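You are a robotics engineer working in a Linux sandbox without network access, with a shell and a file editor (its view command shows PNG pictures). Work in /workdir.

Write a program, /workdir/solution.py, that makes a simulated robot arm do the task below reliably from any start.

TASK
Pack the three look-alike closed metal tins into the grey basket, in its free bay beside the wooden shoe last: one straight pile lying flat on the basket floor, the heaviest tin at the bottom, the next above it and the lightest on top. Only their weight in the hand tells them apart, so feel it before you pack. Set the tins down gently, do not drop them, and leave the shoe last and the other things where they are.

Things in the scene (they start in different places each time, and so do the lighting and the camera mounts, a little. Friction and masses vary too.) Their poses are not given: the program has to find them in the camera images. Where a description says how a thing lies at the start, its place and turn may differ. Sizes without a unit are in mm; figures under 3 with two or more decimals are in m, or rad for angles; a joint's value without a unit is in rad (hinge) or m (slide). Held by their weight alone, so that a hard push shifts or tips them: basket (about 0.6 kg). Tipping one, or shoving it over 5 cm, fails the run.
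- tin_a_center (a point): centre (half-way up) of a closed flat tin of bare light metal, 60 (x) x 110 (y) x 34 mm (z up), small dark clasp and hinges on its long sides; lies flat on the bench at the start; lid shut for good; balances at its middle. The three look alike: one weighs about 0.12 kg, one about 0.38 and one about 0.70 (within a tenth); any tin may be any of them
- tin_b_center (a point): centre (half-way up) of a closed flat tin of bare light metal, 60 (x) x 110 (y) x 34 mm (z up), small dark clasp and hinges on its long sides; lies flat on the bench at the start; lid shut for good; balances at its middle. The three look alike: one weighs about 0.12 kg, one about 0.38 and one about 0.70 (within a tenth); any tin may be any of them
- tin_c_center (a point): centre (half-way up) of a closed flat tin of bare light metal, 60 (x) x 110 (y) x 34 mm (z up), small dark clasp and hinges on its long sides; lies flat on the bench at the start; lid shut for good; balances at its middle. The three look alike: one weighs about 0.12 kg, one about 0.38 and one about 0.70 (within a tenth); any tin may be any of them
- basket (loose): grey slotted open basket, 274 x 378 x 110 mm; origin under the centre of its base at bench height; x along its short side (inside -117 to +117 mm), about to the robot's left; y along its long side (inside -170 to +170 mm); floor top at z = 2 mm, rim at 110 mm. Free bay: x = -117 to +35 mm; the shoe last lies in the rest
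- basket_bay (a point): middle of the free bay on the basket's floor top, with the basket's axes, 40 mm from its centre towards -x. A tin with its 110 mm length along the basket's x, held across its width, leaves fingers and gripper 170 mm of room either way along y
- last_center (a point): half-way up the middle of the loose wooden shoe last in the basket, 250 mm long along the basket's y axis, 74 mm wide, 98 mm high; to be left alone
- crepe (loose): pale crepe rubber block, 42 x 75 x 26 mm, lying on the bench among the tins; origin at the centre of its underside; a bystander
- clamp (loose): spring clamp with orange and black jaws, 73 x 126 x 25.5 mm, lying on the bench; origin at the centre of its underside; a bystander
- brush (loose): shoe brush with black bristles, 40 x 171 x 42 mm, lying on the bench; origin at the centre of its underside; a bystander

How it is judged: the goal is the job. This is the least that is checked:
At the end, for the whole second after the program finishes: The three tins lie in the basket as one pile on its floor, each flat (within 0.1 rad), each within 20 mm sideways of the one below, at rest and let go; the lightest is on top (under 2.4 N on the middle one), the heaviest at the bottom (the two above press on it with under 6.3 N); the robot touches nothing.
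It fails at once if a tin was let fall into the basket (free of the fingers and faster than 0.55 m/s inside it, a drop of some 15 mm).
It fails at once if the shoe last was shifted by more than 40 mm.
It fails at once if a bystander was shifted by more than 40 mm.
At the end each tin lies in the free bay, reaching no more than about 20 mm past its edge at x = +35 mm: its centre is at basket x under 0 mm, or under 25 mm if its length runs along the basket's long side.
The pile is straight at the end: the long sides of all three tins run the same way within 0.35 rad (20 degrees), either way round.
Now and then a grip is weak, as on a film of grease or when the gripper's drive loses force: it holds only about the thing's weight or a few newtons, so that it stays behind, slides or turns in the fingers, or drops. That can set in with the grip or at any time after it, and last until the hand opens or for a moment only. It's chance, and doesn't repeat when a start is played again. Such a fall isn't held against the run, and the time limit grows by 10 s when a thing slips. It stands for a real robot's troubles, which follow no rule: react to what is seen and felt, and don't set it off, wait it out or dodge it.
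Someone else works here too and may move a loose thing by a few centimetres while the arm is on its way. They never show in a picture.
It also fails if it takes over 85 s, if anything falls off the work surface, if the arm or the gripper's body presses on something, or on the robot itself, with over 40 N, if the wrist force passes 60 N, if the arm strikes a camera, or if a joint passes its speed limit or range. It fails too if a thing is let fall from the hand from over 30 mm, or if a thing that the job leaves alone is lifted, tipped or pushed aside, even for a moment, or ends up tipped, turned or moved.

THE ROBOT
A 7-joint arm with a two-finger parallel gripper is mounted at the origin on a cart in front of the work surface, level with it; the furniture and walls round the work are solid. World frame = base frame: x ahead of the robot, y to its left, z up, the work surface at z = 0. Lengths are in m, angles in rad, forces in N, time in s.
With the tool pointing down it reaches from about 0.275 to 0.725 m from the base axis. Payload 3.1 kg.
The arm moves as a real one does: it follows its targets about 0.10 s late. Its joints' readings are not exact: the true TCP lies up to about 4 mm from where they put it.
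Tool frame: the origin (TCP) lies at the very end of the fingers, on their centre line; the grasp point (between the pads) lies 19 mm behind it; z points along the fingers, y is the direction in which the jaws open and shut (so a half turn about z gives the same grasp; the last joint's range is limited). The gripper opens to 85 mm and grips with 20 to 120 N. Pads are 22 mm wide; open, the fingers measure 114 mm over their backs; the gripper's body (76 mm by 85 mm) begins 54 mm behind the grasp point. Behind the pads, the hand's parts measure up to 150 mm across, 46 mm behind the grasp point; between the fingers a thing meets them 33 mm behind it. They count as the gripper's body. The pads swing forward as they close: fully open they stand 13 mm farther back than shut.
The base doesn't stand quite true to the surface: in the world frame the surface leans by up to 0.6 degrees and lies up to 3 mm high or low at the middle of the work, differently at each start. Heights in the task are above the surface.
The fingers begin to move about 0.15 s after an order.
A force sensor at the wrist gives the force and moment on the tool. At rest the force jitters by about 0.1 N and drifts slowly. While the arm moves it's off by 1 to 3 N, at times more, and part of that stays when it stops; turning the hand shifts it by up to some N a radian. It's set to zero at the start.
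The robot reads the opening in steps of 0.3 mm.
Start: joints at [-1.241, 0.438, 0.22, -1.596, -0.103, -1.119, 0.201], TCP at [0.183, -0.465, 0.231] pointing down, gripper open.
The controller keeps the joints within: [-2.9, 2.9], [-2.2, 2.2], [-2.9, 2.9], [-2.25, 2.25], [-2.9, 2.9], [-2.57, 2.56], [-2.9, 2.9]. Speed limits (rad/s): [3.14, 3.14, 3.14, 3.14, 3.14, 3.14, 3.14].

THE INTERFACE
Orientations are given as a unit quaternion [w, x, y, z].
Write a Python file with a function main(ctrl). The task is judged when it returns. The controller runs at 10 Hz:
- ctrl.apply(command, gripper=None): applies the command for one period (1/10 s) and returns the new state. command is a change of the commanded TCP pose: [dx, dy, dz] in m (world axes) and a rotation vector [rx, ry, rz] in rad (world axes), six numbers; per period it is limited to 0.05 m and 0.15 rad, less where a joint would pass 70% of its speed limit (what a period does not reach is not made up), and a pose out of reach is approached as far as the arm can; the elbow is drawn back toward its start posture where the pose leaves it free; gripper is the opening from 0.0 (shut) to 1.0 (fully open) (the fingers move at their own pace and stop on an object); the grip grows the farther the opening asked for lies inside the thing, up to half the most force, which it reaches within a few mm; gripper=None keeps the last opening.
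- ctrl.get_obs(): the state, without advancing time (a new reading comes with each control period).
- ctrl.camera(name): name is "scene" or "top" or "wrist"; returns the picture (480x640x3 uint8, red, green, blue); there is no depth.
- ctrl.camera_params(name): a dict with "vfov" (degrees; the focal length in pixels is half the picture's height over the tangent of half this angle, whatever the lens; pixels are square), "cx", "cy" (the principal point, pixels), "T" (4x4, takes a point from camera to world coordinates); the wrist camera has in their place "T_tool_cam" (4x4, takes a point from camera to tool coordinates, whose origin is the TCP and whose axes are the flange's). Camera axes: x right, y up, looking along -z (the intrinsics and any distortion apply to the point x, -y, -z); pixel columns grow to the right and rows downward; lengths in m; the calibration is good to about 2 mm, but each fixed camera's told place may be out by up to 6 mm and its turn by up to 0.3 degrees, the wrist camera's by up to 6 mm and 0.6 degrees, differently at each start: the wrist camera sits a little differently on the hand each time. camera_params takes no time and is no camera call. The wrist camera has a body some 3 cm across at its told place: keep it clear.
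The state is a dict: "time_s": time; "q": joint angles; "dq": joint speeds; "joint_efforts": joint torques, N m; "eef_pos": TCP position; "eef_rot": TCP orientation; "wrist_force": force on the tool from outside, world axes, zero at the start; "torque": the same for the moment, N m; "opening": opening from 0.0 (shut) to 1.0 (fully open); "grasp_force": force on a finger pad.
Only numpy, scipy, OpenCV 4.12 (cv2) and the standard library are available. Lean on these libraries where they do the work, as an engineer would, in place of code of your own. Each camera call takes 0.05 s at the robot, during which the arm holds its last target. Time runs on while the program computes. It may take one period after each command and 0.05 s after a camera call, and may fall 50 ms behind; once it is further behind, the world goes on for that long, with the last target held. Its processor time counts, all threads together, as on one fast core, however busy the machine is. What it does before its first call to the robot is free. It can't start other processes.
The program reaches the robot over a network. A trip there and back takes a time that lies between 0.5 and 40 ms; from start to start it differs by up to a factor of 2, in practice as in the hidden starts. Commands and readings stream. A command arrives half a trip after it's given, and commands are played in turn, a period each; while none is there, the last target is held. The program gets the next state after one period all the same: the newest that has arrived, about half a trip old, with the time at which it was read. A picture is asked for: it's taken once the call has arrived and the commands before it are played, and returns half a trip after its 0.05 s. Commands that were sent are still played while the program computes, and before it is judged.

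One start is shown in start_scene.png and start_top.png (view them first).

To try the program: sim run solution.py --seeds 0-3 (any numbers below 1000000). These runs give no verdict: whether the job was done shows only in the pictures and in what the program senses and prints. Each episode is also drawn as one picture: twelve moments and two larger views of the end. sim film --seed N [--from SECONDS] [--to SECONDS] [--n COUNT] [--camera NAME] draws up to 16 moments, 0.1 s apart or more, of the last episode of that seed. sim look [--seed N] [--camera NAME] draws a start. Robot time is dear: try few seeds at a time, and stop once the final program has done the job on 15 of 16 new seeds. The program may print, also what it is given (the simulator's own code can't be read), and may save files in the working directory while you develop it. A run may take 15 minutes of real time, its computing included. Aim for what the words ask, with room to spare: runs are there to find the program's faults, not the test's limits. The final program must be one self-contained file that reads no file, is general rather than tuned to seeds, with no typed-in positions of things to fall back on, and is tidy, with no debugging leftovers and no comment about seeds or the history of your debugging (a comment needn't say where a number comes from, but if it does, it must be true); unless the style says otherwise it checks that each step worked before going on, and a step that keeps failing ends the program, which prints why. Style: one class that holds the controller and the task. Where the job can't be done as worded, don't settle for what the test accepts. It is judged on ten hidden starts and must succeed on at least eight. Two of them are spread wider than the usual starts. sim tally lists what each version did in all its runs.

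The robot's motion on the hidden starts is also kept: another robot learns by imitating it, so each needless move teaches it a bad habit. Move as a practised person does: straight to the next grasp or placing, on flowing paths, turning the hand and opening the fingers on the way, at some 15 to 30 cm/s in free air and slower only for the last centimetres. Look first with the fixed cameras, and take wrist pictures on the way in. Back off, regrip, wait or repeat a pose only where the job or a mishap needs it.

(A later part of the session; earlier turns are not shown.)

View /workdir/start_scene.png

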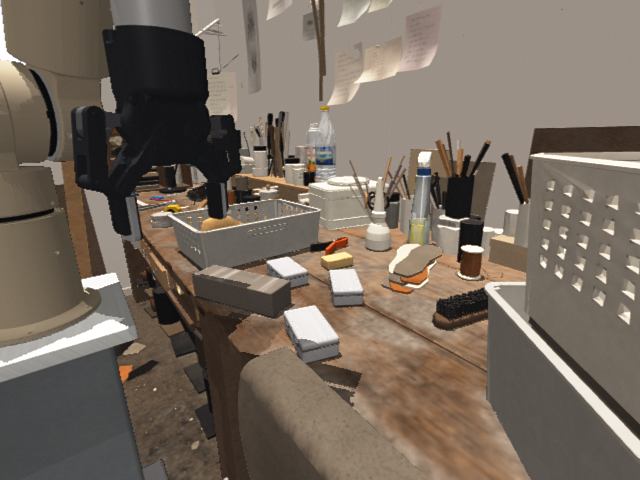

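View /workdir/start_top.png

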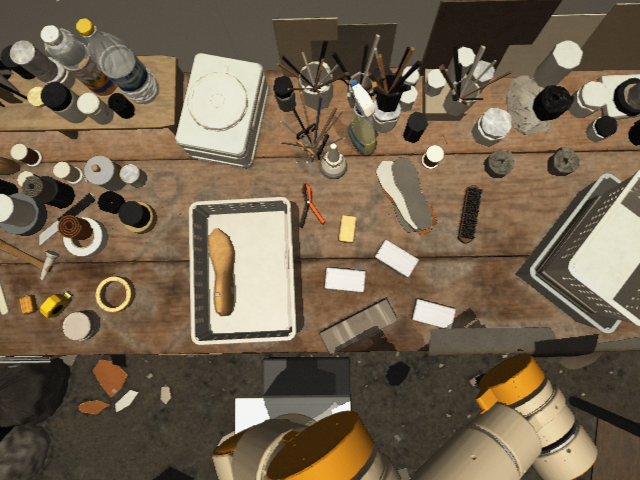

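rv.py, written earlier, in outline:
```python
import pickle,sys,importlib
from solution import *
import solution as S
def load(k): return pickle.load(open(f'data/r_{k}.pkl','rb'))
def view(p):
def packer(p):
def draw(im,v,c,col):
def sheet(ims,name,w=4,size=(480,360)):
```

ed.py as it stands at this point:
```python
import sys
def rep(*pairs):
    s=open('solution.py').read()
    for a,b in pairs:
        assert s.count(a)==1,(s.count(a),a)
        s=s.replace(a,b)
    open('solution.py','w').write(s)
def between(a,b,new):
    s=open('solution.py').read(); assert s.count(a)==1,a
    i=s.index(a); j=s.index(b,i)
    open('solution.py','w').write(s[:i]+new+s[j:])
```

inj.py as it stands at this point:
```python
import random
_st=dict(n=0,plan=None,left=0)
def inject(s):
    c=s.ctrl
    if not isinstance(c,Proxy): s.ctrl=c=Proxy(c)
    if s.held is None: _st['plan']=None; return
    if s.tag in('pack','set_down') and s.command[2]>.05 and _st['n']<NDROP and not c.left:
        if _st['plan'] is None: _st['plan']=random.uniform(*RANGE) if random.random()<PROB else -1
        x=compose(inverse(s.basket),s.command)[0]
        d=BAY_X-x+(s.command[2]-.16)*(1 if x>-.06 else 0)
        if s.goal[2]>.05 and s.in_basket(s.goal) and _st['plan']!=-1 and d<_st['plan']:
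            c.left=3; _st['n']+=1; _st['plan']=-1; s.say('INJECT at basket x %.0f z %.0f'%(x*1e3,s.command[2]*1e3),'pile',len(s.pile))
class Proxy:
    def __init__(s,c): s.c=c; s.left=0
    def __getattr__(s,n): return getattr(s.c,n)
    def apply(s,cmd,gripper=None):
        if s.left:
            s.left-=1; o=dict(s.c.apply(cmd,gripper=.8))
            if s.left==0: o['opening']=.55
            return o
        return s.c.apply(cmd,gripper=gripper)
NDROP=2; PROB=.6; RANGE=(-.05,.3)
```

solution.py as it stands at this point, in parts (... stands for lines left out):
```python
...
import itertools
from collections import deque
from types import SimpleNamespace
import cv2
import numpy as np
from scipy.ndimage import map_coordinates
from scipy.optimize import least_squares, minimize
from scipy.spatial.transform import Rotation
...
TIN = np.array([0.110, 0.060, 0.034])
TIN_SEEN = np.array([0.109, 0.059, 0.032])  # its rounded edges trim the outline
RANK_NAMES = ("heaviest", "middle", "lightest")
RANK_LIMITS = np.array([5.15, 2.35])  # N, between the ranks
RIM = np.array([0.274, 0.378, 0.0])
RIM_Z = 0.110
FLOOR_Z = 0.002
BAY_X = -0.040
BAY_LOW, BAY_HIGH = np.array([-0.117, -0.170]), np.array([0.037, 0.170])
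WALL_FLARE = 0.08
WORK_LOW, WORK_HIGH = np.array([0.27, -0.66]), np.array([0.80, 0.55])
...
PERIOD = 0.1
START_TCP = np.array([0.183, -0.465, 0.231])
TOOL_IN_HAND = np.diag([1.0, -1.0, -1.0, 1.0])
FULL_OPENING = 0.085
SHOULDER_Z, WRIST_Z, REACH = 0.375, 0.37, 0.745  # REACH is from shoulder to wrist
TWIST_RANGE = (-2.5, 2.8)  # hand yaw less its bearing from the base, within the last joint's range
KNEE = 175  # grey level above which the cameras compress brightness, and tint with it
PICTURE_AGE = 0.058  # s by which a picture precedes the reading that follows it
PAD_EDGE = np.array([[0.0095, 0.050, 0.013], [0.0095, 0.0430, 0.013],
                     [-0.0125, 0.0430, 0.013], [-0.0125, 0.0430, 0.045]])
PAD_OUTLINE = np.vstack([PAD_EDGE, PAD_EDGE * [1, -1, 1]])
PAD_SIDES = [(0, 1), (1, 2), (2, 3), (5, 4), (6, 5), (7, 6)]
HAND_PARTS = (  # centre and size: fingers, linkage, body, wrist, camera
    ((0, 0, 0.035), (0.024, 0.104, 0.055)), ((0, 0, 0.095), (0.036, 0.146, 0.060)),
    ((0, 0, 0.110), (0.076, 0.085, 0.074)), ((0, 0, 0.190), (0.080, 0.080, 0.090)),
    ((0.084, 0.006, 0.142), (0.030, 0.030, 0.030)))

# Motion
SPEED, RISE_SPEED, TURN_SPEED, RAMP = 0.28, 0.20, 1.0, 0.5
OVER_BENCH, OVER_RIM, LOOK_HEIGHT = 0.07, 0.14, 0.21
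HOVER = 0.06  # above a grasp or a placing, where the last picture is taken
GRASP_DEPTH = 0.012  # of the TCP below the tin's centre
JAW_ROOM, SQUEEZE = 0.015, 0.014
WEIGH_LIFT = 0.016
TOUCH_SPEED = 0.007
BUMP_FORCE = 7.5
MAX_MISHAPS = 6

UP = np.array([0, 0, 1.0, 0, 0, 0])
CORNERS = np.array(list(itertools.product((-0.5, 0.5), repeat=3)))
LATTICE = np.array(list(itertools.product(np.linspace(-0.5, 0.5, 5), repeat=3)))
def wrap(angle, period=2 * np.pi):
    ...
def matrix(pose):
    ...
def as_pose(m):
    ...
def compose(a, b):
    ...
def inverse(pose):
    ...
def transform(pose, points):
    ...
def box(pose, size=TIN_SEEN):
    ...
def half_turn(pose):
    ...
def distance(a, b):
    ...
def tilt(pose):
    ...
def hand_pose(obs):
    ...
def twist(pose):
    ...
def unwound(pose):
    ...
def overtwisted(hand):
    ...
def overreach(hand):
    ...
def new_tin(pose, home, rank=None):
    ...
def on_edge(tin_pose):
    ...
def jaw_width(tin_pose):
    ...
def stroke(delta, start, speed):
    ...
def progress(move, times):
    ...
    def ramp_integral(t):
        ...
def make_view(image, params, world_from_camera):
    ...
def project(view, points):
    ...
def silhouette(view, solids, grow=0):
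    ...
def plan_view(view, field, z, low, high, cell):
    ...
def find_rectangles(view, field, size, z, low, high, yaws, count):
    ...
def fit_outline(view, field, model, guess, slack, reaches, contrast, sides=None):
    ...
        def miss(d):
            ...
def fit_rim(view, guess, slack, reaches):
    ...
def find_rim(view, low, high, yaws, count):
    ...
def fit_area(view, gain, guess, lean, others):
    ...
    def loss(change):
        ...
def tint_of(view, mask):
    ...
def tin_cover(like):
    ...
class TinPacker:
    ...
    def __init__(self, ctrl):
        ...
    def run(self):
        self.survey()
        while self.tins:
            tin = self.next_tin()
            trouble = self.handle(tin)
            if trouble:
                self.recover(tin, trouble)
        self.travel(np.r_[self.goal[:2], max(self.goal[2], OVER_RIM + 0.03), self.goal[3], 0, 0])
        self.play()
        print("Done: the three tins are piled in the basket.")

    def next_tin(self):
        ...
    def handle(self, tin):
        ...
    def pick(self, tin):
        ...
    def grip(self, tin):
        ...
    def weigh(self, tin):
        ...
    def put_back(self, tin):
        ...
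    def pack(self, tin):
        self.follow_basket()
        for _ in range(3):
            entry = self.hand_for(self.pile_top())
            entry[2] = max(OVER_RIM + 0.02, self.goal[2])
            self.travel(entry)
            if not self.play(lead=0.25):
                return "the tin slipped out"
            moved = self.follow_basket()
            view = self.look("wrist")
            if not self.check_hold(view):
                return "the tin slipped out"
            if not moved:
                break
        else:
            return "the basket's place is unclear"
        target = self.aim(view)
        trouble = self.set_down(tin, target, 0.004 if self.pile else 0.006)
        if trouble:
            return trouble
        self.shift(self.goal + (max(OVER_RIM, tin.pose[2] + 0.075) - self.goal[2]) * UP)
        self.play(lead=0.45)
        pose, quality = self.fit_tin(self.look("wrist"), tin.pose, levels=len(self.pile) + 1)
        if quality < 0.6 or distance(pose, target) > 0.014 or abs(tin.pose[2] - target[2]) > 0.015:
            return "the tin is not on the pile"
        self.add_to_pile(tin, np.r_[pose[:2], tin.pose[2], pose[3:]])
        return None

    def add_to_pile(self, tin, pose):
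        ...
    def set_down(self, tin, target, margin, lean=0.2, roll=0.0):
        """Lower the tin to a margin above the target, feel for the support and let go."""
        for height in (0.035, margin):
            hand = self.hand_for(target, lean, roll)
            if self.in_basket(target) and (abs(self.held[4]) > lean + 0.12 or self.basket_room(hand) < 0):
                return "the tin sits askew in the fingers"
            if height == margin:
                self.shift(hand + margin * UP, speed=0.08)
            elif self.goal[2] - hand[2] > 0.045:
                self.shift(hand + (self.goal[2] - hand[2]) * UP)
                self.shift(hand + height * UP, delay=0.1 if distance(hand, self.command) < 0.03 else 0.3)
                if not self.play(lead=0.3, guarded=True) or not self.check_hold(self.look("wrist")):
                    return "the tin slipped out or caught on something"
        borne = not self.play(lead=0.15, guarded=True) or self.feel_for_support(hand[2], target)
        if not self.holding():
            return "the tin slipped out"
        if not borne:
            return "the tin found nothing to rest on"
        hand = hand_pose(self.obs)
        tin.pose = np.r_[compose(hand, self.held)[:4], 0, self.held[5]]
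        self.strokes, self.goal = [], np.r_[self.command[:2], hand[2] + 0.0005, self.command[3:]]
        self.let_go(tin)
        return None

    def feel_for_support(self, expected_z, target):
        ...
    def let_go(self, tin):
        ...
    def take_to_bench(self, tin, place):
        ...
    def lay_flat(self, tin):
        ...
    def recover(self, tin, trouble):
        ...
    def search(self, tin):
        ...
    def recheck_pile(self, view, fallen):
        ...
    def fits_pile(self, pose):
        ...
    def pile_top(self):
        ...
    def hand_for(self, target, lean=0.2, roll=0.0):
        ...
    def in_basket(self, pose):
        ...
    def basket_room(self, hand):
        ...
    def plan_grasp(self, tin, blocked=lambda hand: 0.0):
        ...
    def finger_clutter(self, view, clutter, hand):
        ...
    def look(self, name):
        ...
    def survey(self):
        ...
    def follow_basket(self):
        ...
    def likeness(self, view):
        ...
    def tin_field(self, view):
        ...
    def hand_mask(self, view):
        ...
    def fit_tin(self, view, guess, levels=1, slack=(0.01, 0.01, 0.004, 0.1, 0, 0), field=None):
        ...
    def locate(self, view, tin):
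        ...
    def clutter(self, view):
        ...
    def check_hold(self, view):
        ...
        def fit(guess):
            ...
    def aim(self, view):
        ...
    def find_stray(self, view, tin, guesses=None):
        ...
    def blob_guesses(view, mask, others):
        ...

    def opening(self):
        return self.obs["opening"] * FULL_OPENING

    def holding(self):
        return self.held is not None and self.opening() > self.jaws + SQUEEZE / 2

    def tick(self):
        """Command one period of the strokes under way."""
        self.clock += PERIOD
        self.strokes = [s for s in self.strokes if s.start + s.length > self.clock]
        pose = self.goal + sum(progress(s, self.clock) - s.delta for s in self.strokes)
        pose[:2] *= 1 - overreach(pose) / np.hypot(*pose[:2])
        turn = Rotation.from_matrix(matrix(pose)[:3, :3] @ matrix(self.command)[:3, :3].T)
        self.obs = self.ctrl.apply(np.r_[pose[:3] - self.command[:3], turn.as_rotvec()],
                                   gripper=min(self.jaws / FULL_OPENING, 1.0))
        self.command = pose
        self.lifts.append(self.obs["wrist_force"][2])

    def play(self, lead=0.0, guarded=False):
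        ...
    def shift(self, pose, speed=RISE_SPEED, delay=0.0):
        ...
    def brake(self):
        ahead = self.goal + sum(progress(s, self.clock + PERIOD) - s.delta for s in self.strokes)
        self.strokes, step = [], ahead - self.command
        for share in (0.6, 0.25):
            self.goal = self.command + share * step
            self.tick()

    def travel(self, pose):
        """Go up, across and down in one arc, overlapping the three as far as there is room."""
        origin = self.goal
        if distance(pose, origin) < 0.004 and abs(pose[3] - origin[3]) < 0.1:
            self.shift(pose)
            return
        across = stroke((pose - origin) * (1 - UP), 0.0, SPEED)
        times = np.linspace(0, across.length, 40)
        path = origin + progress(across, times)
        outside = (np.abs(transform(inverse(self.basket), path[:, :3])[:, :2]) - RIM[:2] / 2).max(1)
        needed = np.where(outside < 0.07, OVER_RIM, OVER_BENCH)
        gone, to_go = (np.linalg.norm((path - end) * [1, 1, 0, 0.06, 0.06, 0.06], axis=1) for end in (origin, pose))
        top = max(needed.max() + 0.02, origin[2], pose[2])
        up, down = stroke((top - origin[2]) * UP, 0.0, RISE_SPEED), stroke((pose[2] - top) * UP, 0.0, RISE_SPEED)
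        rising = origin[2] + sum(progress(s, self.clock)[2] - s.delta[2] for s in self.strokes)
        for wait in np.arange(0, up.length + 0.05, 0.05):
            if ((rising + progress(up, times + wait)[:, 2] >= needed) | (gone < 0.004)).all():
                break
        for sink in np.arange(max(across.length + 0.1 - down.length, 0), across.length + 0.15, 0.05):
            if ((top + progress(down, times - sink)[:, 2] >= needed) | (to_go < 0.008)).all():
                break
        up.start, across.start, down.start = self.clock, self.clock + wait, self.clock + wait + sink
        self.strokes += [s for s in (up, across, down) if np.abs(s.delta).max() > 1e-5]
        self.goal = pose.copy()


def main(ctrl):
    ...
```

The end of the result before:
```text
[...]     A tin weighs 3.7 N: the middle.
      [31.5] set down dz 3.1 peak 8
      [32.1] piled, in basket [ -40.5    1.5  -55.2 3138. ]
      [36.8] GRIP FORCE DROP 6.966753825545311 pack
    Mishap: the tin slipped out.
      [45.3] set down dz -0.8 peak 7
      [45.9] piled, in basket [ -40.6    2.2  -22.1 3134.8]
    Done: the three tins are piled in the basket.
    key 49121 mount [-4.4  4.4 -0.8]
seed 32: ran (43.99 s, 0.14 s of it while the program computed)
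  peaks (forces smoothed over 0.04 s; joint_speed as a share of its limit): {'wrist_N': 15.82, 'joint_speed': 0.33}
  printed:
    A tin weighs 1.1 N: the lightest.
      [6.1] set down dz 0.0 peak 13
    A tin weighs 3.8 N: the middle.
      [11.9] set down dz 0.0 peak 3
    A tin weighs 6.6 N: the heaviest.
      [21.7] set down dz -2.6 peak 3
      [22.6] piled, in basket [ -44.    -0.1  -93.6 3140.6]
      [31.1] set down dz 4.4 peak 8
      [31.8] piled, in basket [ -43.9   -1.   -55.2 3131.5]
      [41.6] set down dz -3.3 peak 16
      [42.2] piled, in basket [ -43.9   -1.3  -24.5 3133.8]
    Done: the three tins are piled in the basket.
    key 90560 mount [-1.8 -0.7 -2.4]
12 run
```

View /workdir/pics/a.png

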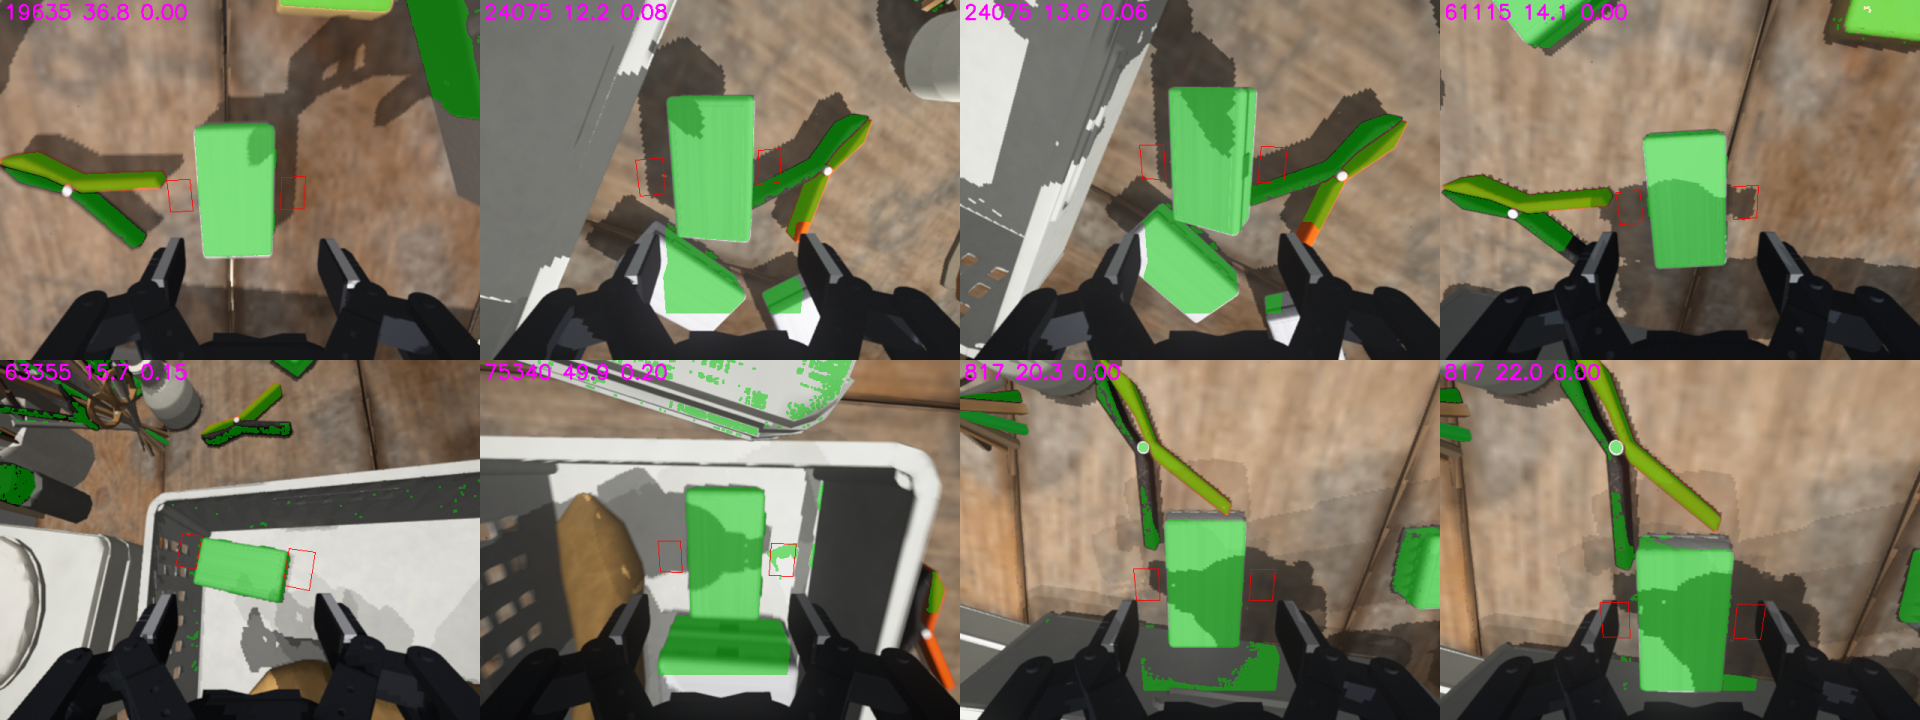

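```bash
cd /workdir; python3 -c "
from rv import *
trace(load(55439)[0],2.5,5.9); print(); trace(load(39567)[0],8.9,10.3)
log=load(90560)[0]
im=np.full((900,1800,3),255,np.uint8)
t=np.array([o['time_s'] for o in log]); P=np.array([o['eef_pos'] for o in log]); v=np.linalg.norm(np.diff(P,axis=0),axis=1)/np.diff(t)
pl=lambda x,y,c: cv2.polylines(im,[np.c_[x,y].astype(np.int32)],False,c,1,cv2.LINE_AA)
for k in (0,.1,.2,.3): pl([0,1800],[400-k*1200]*2,(200,200,200))
pl(t[1:]*40,400-v*1200,(255,0,0)); pl(t*40,400-P[:,2]*1200,(0,0,255))
pl(1000-P[:,1]*1600*-1,880-P[:,2]*1600,(0,120,0))
cv2.imwrite('pics/a.png',im)
"
```

View /workdir/pics/a.png

```text
 2.59 pick     [ 467.2 -342.8    3. ] e [-0.7 -0.1  3. ] F [-0.7 -0.  -0.1] T [-0.4 -0.3 -0.3] op 74.9/75 gf 0
 2.69 pick     [ 467.2 -342.8    2.6] e [-0.6 -0.2  0.7] F [-0.  -0.4 -0. ] T [-0.4  0.   0.5] op 74.9/64 gf 0
 2.79 pick     [ 467.2 -342.8    2.6] e [-0.3 -0.5  0.5] F [-0.3 -0.1 -0.1] T [ 0.8  3.1 -0.4] op 72.6/61 gf 0
 2.89 pick     [ 467.2 -342.8    2.6] e [-0.3 -0.6  0.5] F [ 0.2 -0.3 -0. ] T [-1.5 -3.6  0. ] op 61.9/59 gf 0
 2.99 pick     [ 467.2 -342.8    2.6] e [-0.3 -0.7  0.6] F [ 0.3  2.1 17. ] T [ 52.4 -26.5  -3.4] op 59.6/56 gf 12
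 3.09 pick     [ 467.2 -342.8    2.6] e [-0.  -0.9  1.1] F [-0.4  0.1  0.1] T [ 4.   4.2 -0.1] op 58.9/46 gf 66
 3.19 pick     [ 467.2 -342.8    2.6] e [-0.1 -1.   0.9] F [0.4 0.5 6.8] T [13.9 -7.2  1.6] op 58.9/46 gf 67
 3.29 weigh    [ 467.2 -342.8    2.8] e [-0.1 -1.   0.8] F [0.7 0.3 5.5] T [ 12.4 -12.6   1.3] op 58.9/46 gf 67
 3.39 weigh    [ 467.2 -342.8    4.1] e [-0.1 -1.  -0.5] F [0.9 0.2 5.1] T [  9.2 -20.5  -0.6] op 58.9/46 gf 67
 3.49 weigh    [ 467.2 -342.8    6.8] e [-0.1 -1.  -3.2] F [1.  0.4 5.2] T [ 10.5 -19.3   0.1] op 58.9/46 gf 67
 3.59 weigh    [ 467.2 -342.8   10.6] e [-0.3 -0.9 -7. ] F [ 0.9 -0.7  1.5] T [  0.1 -21.5  -0.9] op 58.9/46 gf 66
 3.69 weigh    [ 467.2 -342.8   14.4] e [-2.6  0.1 -8.5] F [-0.7  0.2 -2. ] T [4.2 4.9 0. ] op 58.9/46 gf 66
 3.79 weigh    [ 467.2 -342.8   17.2] e [-2.1 -0.4 -5.4] F [ 0.   0.  -1.4] T [ 1.7  0.  -0.3] op 58.9/46 gf 66
 3.89 weigh    [ 467.2 -342.8   18.4] e [-1.8 -0.6 -2.3] F [-0.4 -0.  -1. ] T [-1.8  4.7 -0.4] op 58.9/46 gf 66
 3.99 weigh    [ 467.2 -342.8   18.6] e [-1.   0.4 -0.7] F [-0.1  0.5 -0.7] T [4.2 1.3 0.3] op 58.9/46 gf 66
 4.09 weigh    [ 467.2 -342.8   18.6] e [-1.   0.8 -0.4] F [-0.2 -0.2 -1. ] T [0.6 2.5 0.8] op 58.9/46 gf 66
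 4.19 weigh    [ 467.2 -342.8   18.6] e [-1.   1.1 -0.5] F [-0.2 -0.  -1. ] T [ 2.1  2.8 -1. ] op 58.9/46 gf 66
 4.29 weigh    [ 467.2 -342.8   18.6] e [-0.5  0.8 -0.2] F [-0.4 -0.  -0.9] T [ 0.   1.1 -0.9] op 58.9/46 gf 66
 4.39 weigh    [ 467.2 -342.8   18.6] e [-0.2  0.7 -0.1] F [-0.2 -0.  -1. ] T [ 1.3  2.5 -0.7] op 58.9/46 gf 66
 4.58 set_down [ 467.2 -342.9   18.2] e [-0.4  0.1  0.4] F [-0.6 -0.2 -1.4] T [-0.1  2.4  0.6] op 58.9/46 gf 66
 4.67 set_down [ 467.2 -343.    15.7] e [-0.5 -0.   2.9] F [-0.2 -0.1 -0.9] T [ 0.5  2.4 -1.8] op 58.9/46 gf 66
 4.78 set_down [ 467.3 -343.4   11.5] e [-0.4  0.2  7.3] F [-0.4  0.1 -1. ] T [1.9 2.7 1.5] op 58.9/46 gf 66
 4.88 set_down [ 467.3 -343.6    7.6] e [1.5 0.  8.8] F [0.4 0.3 0.3] T [-3.2 -4.2  1.2] op 59.1/46 gf 50
 4.97 set_down [ 467.3 -343.8    5.8] e [1.  1.4 4.4] F [ 0.3  0.6 -1.7] T [-0.9 -2.4  0.3] op 58.6/46 gf 62
 5.08 set_down [ 467.3 -343.8    5. ] e [0.7 0.3 2.7] F [0.4 0.5 8.2] T [-24.1   6.8  -2.3] op 58.6/46 gf 73
 5.17 set_down [ 467.3 -343.8    8.1] e [ 0.9 -0.9 -0.6] F [-0.4  2.1 13.5] T [-11.3  30.6  -0.5] op 58.6/75 gf 73
 5.28 set_down [ 467.3 -343.8    8.1] e [ 0.9 -0.8 -0.8] F [ 0.9 -0.7  0.7] T [-3.5 -8.  -0.5] op 60.9/75 gf 0
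 5.38 set_down [ 467.3 -343.8    8.1] e [ 0.5 -0.4 -1.3] F [ 0.4 -0.2  0.2] T [ 0.6  0.3 -0.4] op 74.1/75 gf 0
 5.47 pick     [ 467.3 -343.8    8.8] e [ 0.3 -0.3 -2.2] F [-0.1 -0.1  0.2] T [ 2.3  3.  -0.9] op 74.9/75 gf 0
 5.58 pick     [ 467.3 -343.8   13.4] e [-0.2 -0.2 -6.2] F [ 0.2 -0.3 -0.1] T [-0.3 -2.6  0.1] op 74.9/75 gf 0
 5.67 pick     [ 467.3 -343.8   23.9] e [ -1.3  -0.6 -12.5] F [-0.2 -0.3 -0.9] T [-1.9 -2.   0.5] op 74.9/75 gf 0
 5.78 pick     [ 467.3 -343.8   39.7] e [ -2.5  -1.  -17.7] F [-0.5 -0.3 -0. ] T [ 0.1  0.6 -0.2] op 74.9/75 gf 0
 5.88 pick     [ 467.9 -343.1   57.6] e [ -3.3  -1.7 -19.9] F [ 0.  -0.8  0.5] T [ 0.8  2.5 -0.9] op 74.9/75 gf 0

 8.93 set_down [545.1 177.4  18.5] e [-0.3 -0.3  6.2] F [-0.5 -0.2 -6.9] T [ 3.3 -1.  -0.2] op 58.6/46 gf 67
 9.03 set_down [545.1 177.4  15.4] e [-0.8 -0.4  3.4] F [-0.1  0.1 -7.2] T [ 3.1 -0.4 -0.1] op 58.6/46 gf 67
 9.12 set_down [545.1 177.4  14.4] e [-0.8 -0.5  1.1] F [-0.   0.2 -7.1] T [3.3 1.1 0.5] op 58.6/46 gf 67
 9.22 set_down [545.1 177.4  13.7] e [-0.5 -0.4  1. ] F [-0.1 -0.3 -7.1] T [2.1 0.4 1.5] op 58.6/46 gf 67
 9.32 set_down [545.1 177.4  13. ] e [-0.1 -0.3  1.4] F [-0.4 -0.  -7.1] T [ 3.8 -0.8 -0. ] op 58.6/46 gf 67
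 9.43 set_down [545.1 177.4  12.3] e [-0.1 -0.3  1.4] F [-0.2 -0.3 -6.8] T [ 2.1 -0.4  1.3] op 58.6/46 gf 67
 9.53 set_down [545.1 177.4  11.6] e [-0.1 -0.3  1.3] F [-0.2 -0.3 -7. ] T [2.5 0.1 0.7] op 58.6/46 gf 67
 9.62 set_down [545.1 177.4  10.9] e [-0.2 -0.4  1.2] F [ 0.1  0.  -6.8] T [ 3.7 -3.7 -0.1] op 58.6/46 gf 67
 9.72 set_down [545.1 177.4  10.2] e [-0.6 -0.5  1. ] F [-0.2  0.1 -7.2] T [ 2.7  2.5 -0.6] op 58.6/46 gf 67
 9.82 set_down [545.1 177.4   9.5] e [-0.5 -0.5  1.1] F [-0.8 -0.2 -3.6] T [16.7 18.3  2.8] op 58.6/46 gf 67
 9.93 set_down [545.1 177.4  11. ] e [-0.3 -0.5 -0.6] F [-1.5 -0.2  0.5] T [34.6 38.1  5.7] op 58.6/75 gf 68
10.03 set_down [545.1 177.4  11. ] e [-0.3 -0.6 -0.7] F [-1.  -0.   0.2] T [-1.7  6.9 -1. ] op 62.2/75 gf 0
10.12 set_down [545.1 177.4  11. ] e [ 0.  -0.5 -0.4] F [-0.1  0.3  0.4] T [ 1.8 -0.5  0.1] op 74.7/75 gf 0
10.22 pack     [545.1 177.4  11.7] e [-0.1 -0.5 -1.2] F [ 0.1 -0.  -0. ] T [0.2 1.2 0.9] op 74.9/75 gf 0
```

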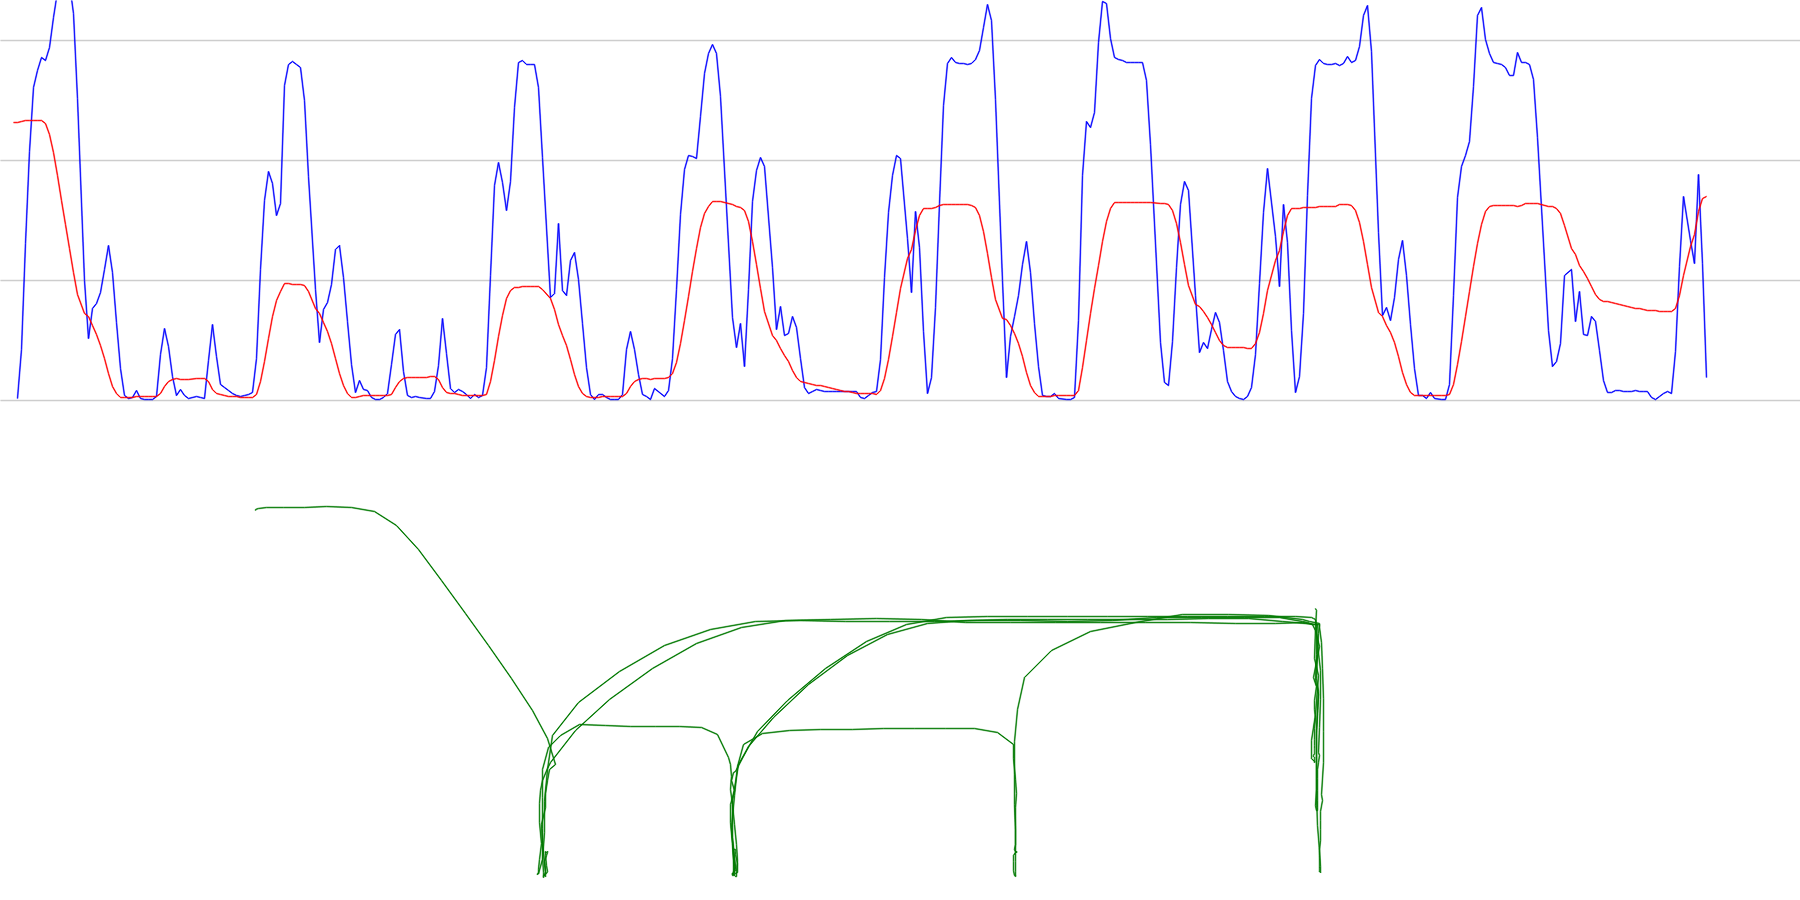

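```bash
cd /workdir; cat > t18.py <<'E'
from rv import *
import glob,os
X=[]
for f in sorted(glob.glob('data/r_*.pkl'),key=os.path.getmtime)[-12:]:
    log,pics=pickle.load(open(f,'rb'))
    k=next(i for i,p in enumerate(pics) if p['pile']); e=next(p for p in pics if p['tag']=='pack' and p['n']=='wrist')
    g=[o for o in log if o['time_s']<e['t'] and o['tag']=='pick'][-1]
    t=min(e['tins'],key=lambda t:distance(t,g['cmd'])); X.append((t[2],pics[k]['pile'][0][2]))
X=np.array(X)*1e3; print(X.T); print(np.polyfit(X[:,0],X[:,1],1),X[:,1].std(),(X[:,1]-X[:,0]).mean(),(X[:,1]-X[:,0]).std())
E
python3 t18.py
```

```text
[[17.1 16.9 13.3 12.2 14.5 17.8 16.4 10.3 18.  13.  13.8 13.4]
 [16.6 17.3 20.4 14.  17.2 21.3 19.5 11.8 14.6 13.9 16.4 17.7]]
[0.6 7.9] 2.7016499066589303 2.0015698260519907 2.4941397037549864
```

```bash
cd /workdir; cat > e10.py <<'E'
from ed import *
rep(('''        self.travel(np.r_[self.goal[:2], max(self.goal[2], OVER_RIM + 0.03), self.goal[3], 0, 0])
        self.play()
''',''),
('''            entry[2] = max(OVER_RIM + 0.02, self.goal[2])
            self.travel(entry)
            if not self.play(lead=0.25):''','''            entry[2] = OVER_RIM
            self.travel(entry)
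            if not self.play(lead=0.35):'''),
("self.set_down(tin, target, 0.004 if self.pile else 0.006)","self.set_down(tin, target, 0.004)"),
('''        self.shift(self.goal + (max(OVER_RIM, tin.pose[2] + 0.075) - self.goal[2]) * UP)
        self.play(lead=0.45)
''','''        self.shift(np.r_[self.goal[:2], OVER_RIM + ARC, self.goal[3:]])
        self.play(lead=0.45 if len(self.tins) > 1 else 0)
'''),
("OVER_BENCH, OVER_RIM, LOOK_HEIGHT = 0.07, 0.14, 0.21\n","OVER_BENCH, OVER_RIM, LOOK_HEIGHT = 0.07, 0.14, 0.21\nARC = 0.025  # by which a path tops the height it needs\n"),
("needed.max() + 0.02,","needed.max() + ARC,"),
("SPEED, RISE_SPEED, TURN_SPEED, RAMP = 0.28, 0.20, 1.0, 0.5","SPEED, RISE_SPEED, TURN_SPEED, RAMP = 0.26, 0.18, 1.0, 0.5"),
('''        rising = origin[2] + sum(progress(s, self.clock)[2] - s.delta[2] for s in self.strokes)
        for wait in np.arange(0, up.length + 0.05, 0.05):
            if ((rising + progress(up, times + wait)[:, 2] >= needed) | (gone < 0.004)).all():
''','''        for wait in np.arange(0, up.length + RAMP, 0.05):
            heights = (self.pose_at(self.clock + wait + times) + progress(up, wait + times))[:, 2]
            if ((heights >= needed) | (gone < 0.004)).all():
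'''),
('''        pose = self.goal + sum(progress(s, self.clock) - s.delta for s in self.strokes)
''','''        pose = self.pose_at(self.clock)
'''),
('''        ahead = self.goal + sum(progress(s, self.clock + PERIOD) - s.delta for s in self.strokes)
        self.strokes, step = [], ahead - self.command
''','''        step = self.pose_at(self.clock + PERIOD) - self.pose_at(self.clock)
        self.strokes = []
'''),
('''    def tick(self):''','''    def pose_at(self, times):
        return self.goal + sum(progress(s, times) - s.delta for s in self.strokes)

    def tick(self):'''),
("self.shift(hand + margin * UP, speed=0.08)","self.shift(hand + margin * UP, speed=0.07)"),
("self.shift(hand + height * UP, delay=0.1 if distance(hand, self.command) < 0.03 else 0.3)","self.shift(hand + height * UP, delay=0 if distance(hand, self.command) < 0.025 else 0.25)"),
)
E
python3 e10.py
sed -i 's/^NDROP=.*/NDROP=1; PROB=.7; RANGE=(-.02,.14)/; s/if s.tag in(.pack.,.set_down.) and/if s.pile and s.tag in("pack","set_down") and/; s/s.command\[2\]-.16/s.command[2]-.165/' inj.py
cat solution.py devtail.py inj.py > devi.py; sim run devi.py --seeds 33-40 | grep -v drawn
```

```text
seed 33: ran (52.92 s, 0.92 s of it while the program computed)
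  peaks (forces smoothed over 0.04 s; joint_speed as a share of its limit): {'wrist_N': 13.1, 'joint_speed': 0.25}
  printed:
    A tin weighs 3.5 N: the middle.
      [5.9] set down dz 0.0 peak 8
    A tin weighs 1.1 N: the lightest.
      [11.7] set down dz 0.0 peak 10
    A tin weighs 6.2 N: the heaviest.
      [21.1] set down dz -3.9 peak 4
      [22.1] piled, in basket [ -39.7   -0.4  -94.9 3139.4]
      [26.3] GRIP FORCE DROP 19.44146990776062 pack
    Mishap: the tin slipped out.
      [32.1] INJECT at basket x -59 z 163 pile 1
      [32.4] GRIP FORCE DROP 0.0 set_down
    Mishap: the tin slipped out or caught on something.
      [34.7] stray wrist [  -25.4   -16.4    46.3 -3054.2     0.      0. ]
      [36.1] stray wrist [  -26.3   -15.7    50.3 -3056.      0.      0. ]
      [41.5] set down dz 1.3 peak 8
      [42.4] piled, in basket [ -39.8   -1.3  -59.6 3133.3]
      [50.3] set down dz 0.0 peak 13
      [51.5] piled, in basket [ -42.3   -1.8  -25.5 3132.5]
    Done: the three tins are piled in the basket.
    key 73722 mount [-6.5  0.4  1.3]
seed 34: ran (41.81 s, 0.74 s of it while the program computed)
  peaks (forces smoothed over 0.04 s; joint_speed as a share of its limit): {'wrist_N': 16.05, 'joint_speed': 0.37}
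  printed:
    A tin weighs 7.0 N: the heaviest.
      [10.7] set down dz 0.4 peak 1
      [11.7] piled, in basket [  -39.9     0.4   -90.6 -3131.8]
    A tin weighs 3.8 N: the middle.
      [18.6] INJECT at basket x -73 z 165 pile 1
      [18.8] GRIP FORCE DROP 0.1996547359158285 pack
      [19.0] aim [-4.4 -6.   0.   0. ]
    Mishap: the tin slipped out or caught on something.
      [21.1] stray wrist [-62.9  -7.7  52.4 -96.6   0.    0. ]
      [22.4] stray wrist [-62.2  -7.3  56.4 -98.    0.    0. ]
      [25.5] hold True [ -1.3   0.    3.9   5.6 -20.9   0. ] was [ 1.2 11.1 -2. ]
      [25.5] aim [ 0.7 -6.4  0.   0. ]
      [28.7] set down dz -4.2 peak 3
      [29.5] piled, in basket [-45.9  -1.4 -60.8  13.6]
    A tin weighs 0.9 N: the lightest.
      [39.2] set down dz 0.3 peak 5
      [40.4] piled, in basket [-45.6  -2.5 -26.4   7.3]
    Done: the three tins are piled in the basket.
    key 62005 mount [ 2.2 -2.2 -1.1]
seed 35: ran (45.98 s, 0.83 s of it while the program computed)
  peaks (forces smoothed over 0.04 s; joint_speed as a share of its limit): {'wrist_N': 30.69, 'joint_speed': 0.42}
  printed:
    A tin weighs 3.9 N: the middle.
      [5.7] set down dz 0.1 peak 13
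    A tin weighs 6.9 N: the heaviest.
      [15.7] set down dz -1.8 peak 4
      [16.8] piled, in basket [  -40.1    -1.2   -92.8 -3140.2]
      [23.8] INJECT at basket x -47 z 157 pile 1
      [24.0] GRIP FORCE DROP 0.0 set_down
    Mishap: the tin slipped out or caught on something.
      [26.3] stray wrist [-16.1 -10.2  52.2 -28.1   0.    0. ]
      [27.7] stray wrist [-15.  -10.2  53.1 -21.8   0.    0. ]
      [33.1] set down dz 1.7 peak 16
      [34.0] piled, in basket [ -39.8   -3.1  -57.1 3133.7]
    A tin weighs 1.1 N: the lightest.
      [40.9] hold True [ -1.1   0.    5.4   9.4 -14.5   0. ] was [-0.5 10.8  1.9]
      [43.5] set down dz -1.9 peak 6
      [44.6] piled, in basket [ -40.1   -3.9  -24.9 3138.1]
    Done: the three tins are piled in the basket.
    key 77313 mount [2.4 1.5 3.4]
seed 36: ran (37.86 s, 0.7 s of it while the program computed)
  peaks (forces smoothed over 0.04 s; joint_speed as a share of its limit): {'wrist_N': 19.18, 'joint_speed': 0.23}
  printed:
    A tin weighs 6.9 N: the heaviest.
      [10.7] set down dz -0.5 peak 1
      [11.8] piled, in basket [-37.9  20.5 -91.5   2.1]
    A tin weighs 1.5 N: the lightest.
      [17.7] set down dz 0.1 peak 12
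    A tin weighs 3.9 N: the middle.
      [26.8] set down dz -0.9 peak 4
      [27.6] piled, in basket [-38.1  20.4 -58.4   1.5]
      [33.3] INJECT at basket x -39 z 144 pile 2
      [33.5] GRIP FORCE DROP 0.0 set_down
      [33.6] hold True [ -0.5  -0.3   6.2   3.3 -35.5   0. ] was [ 0.6 12.8 -1.4]
    Mishap: the tin slipped out.
      [35.9] stray wrist [-36.1  12.5  85.1 -21.5   0.    0. ]
      [35.9] piled, in basket [-36.1  12.5 -24.9 -21.5]
    Done: the three tins are piled in the basket.
    key 68944 mount [-1.7  2.5  2.8]
seed 37: stopped at 57.86 s: the force at the wrist passed 60 N (57.86 s, 2.33 s of it while the program computed)
  peaks (forces smoothed over 0.04 s; joint_speed as a share of its limit): {'wrist_N': 76.32, 'joint_speed': 0.69}
  printed:
    A tin weighs 6.9 N: the heaviest.
      [11.3] set down dz -7.0 peak 6
      [12.4] piled, in basket [ -40.7   40.3  -98.  3138.5]
    A tin weighs 1.3 N: the lightest.
      [19.2] set down dz -0.1 peak 12
    A tin weighs 4.0 N: the middle.
      [25.6] INJECT at basket x -121 z 165 pile 1
      [25.8] GRIP FORCE DROP 0.0 pack
    Mishap: the tin slipped out.
      [27.8] stray wrist [  -52.7   146.7    30.4     0.5    15.2 -1381.7]
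      [27.8] stray wrist [  -41.9    38.6    13.5 -3137.5     0.      0. ]
      [29.2] stray wrist [  -52.4   146.5    31.4   -12.8    10.6 -1096.3]
      [29.2] grasp shifted [   0.     9.4    0.8    0.    -0.  1650.8] room -17.3 blocked 0.01
      [30.5] stray wrist [ -53.7  146.6   30.2   16.2   30.8 -723. ]
      [30.5] grasp shifted [  0.    1.8  -9.    0.   -0.  200. ] room -90.5 blocked 0.67
      [32.5] stray wrist None
      [32.5] locate False d [0. 0. 0. 0. 0. 0.] z 30.2 camz 0.134
    Mishap: the tin is not where it was.
      [34.1] stray wrist [  -53.2   142.     31.      9.5     0.  -1570.8]
      [34.1] stray wrist [  -41.     36.3    12.6 -3133.7     0.      0. ]
      [35.6] stray wrist [  -53.1   141.4    31.     11.2     0.  -1570.8]
      [35.6] grasp shifted [  16.    11.8    2.4   -0.    -0.  1770.8] room -25.0 blocked 0.00
      [44.3] set down dz 21.4 peak 11
      [47.8] locate True d [   9.2  -31.2 -101.5   -7.4    0.     0. ] z -89.1 camz 0.075
      [48.4] locate True d [-8.4 16.7  2.   2.7  0.   0. ] z -87.1 camz 0.070
      [49.0] locate True d [-55.5 -70.9  -0.9  -2.6   0.    0. ] z -88.0 camz 0.073
    Mishap: the tin's place is unclear.
      [51.0] stray wrist [ -377.    155.2    26.2  -675.4     0.  -1570.8]
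      [52.2] stray wrist [ -376.7   155.5    26.4  -675.2     0.  -1570.8]
    key 93138 mount [ 0.9 -1.3  3.9]
seed 38: ran (32.58 s, 0.15 s of it while the program computed)
  peaks (forces smoothed over 0.04 s; joint_speed as a share of its limit): {'wrist_N': 12.16, 'joint_speed': 0.43}
  printed:
    A tin weighs 6.7 N: the heaviest.
      [10.8] set down dz -3.7 peak 2
      [11.9] piled, in basket [ -39.1   -0.1  -94.7 3139.5]
      [15.1] GRIP FORCE DROP 8.274811059236526 weigh
    A tin weighs 3.7 N: the middle.
      [20.6] set down dz 1.1 peak 3
      [21.5] piled, in basket [ -43.     0.4  -59.6 3132.7]
    A tin weighs 1.1 N: the lightest.
      [30.0] set down dz -0.6 peak 10
      [31.2] piled, in basket [ -40.5   -0.8  -26.2 3131.1]
    Done: the three tins are piled in the basket.
    key 30170 mount [ 1.6  1.2 -1.8]
seed 39: ran (49.78 s, 0.82 s of it while the program computed)
  peaks (forces smoothed over 0.04 s; joint_speed as a share of its limit): {'wrist_N': 33.45, 'joint_speed': 0.38}
  printed:
    A tin weighs 7.2 N: the heaviest.
      [9.6] set down dz 3.1 peak 6
      [10.7] piled, in basket [  -41.2    -0.7   -87.9 -3137.5]
    A tin weighs 1.2 N: the lightest.
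      [16.9] set down dz -0.1 peak 13
    Mishap: the fingers struck something.
      [20.8] grasp shifted [-16.  -0. -12.   0.   0.   0.] room 241.1 blocked 0.00
    A tin weighs 3.8 N: the middle.
      [28.4] aim [-1.7 -7.4  0.   0. ]
      [28.4] INJECT at basket x -59 z 143 pile 1
      [28.6] GRIP FORCE DROP 0.06093976415286306 set_down
    Mishap: the tin slipped out or caught on something.
      [31.0] stray wrist [-61.1  -2.2  60.   83.6   0.    0. ]
      [32.3] stray wrist [-61.6  -2.4  60.4  85.2   0.    0. ]
      [35.3] hold True [ -1.6   0.2   4.5   5.3 -41.3   0. ] was [ 1.1 10.9 -2.8]
      [35.3] aim [-0.  -8.4  0.   0. ]
      [38.4] set down dz -1.9 peak 9
      [39.2] piled, in basket [-48.1  -0.2 -55.9   2.7]
      [47.3] set down dz 0.9 peak 16
      [48.4] piled, in basket [ -42.9   -1.2  -20.9 3139.2]
    Done: the three tins are piled in the basket.
    key 4888 mount [-3.7  2.8  0.2]
seed 40: ran (61.48 s, 1.13 s of it while the program computed)
  peaks (forces smoothed over 0.04 s; joint_speed as a share of its limit): {'wrist_N': 24.83, 'joint_speed': 0.7}
  printed:
    A tin weighs 7.0 N: the heaviest.
      [7.6] aim [ 0.7 12.3  0.   6.4]
      [10.7] set down dz -2.5 peak 4
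      [11.8] piled, in basket [  -28.6    -1.    -93.5 -3137.9]
      [13.2] locate True d [12.5 13.  -2.2  9.   0.   0. ] z 14.8 camz 0.085
    A tin weighs 0.9 N: the lightest.
      [17.8] set down dz 0.1 peak 12
    A tin weighs 3.6 N: the middle.
      [23.9] INJECT at basket x -142 z 165 pile 1
      [24.1] GRIP FORCE DROP 0.0 pack
    Mishap: the tin slipped out.
      [26.2] stray wrist [ -7.2 -60.6  27.   -9.4   0.2 605.1]
      [26.2] stray wrist [  -27.9    -0.2    17.3 -3122.6     0.      0. ]
      [27.9] stray wrist [-10.7 -57.8  31.3  14.4  46.1 589.3]
      [27.9] grasp shifted [  -0.    -2.4  -11.8 3141.6    0.   200. ] room 6.6 blocked 0.50
      [36.1] set down dz 10.0 peak 21
      [36.8] piled, in basket [  -36.7     8.3   -49.5 -3123.2]
      [41.9] aim [5.  7.2 0.  0. ]
    Mishap: the tin found nothing to rest on.
      [51.0] set down dz 0.0 peak 14
      [55.3] aim [4.8 7.  0.  0. ]
      [55.5] GRIP FORCE DROP 18.108028024435043 set_down
      [59.0] set down dz -6.8 peak 2
      [60.1] piled, in basket [  -30.5     5.2   -22.3 -3120. ]
    Done: the three tins are piled in the basket.
    key 22071 mount [-0.2 -3.7  4.2]
8 run
```

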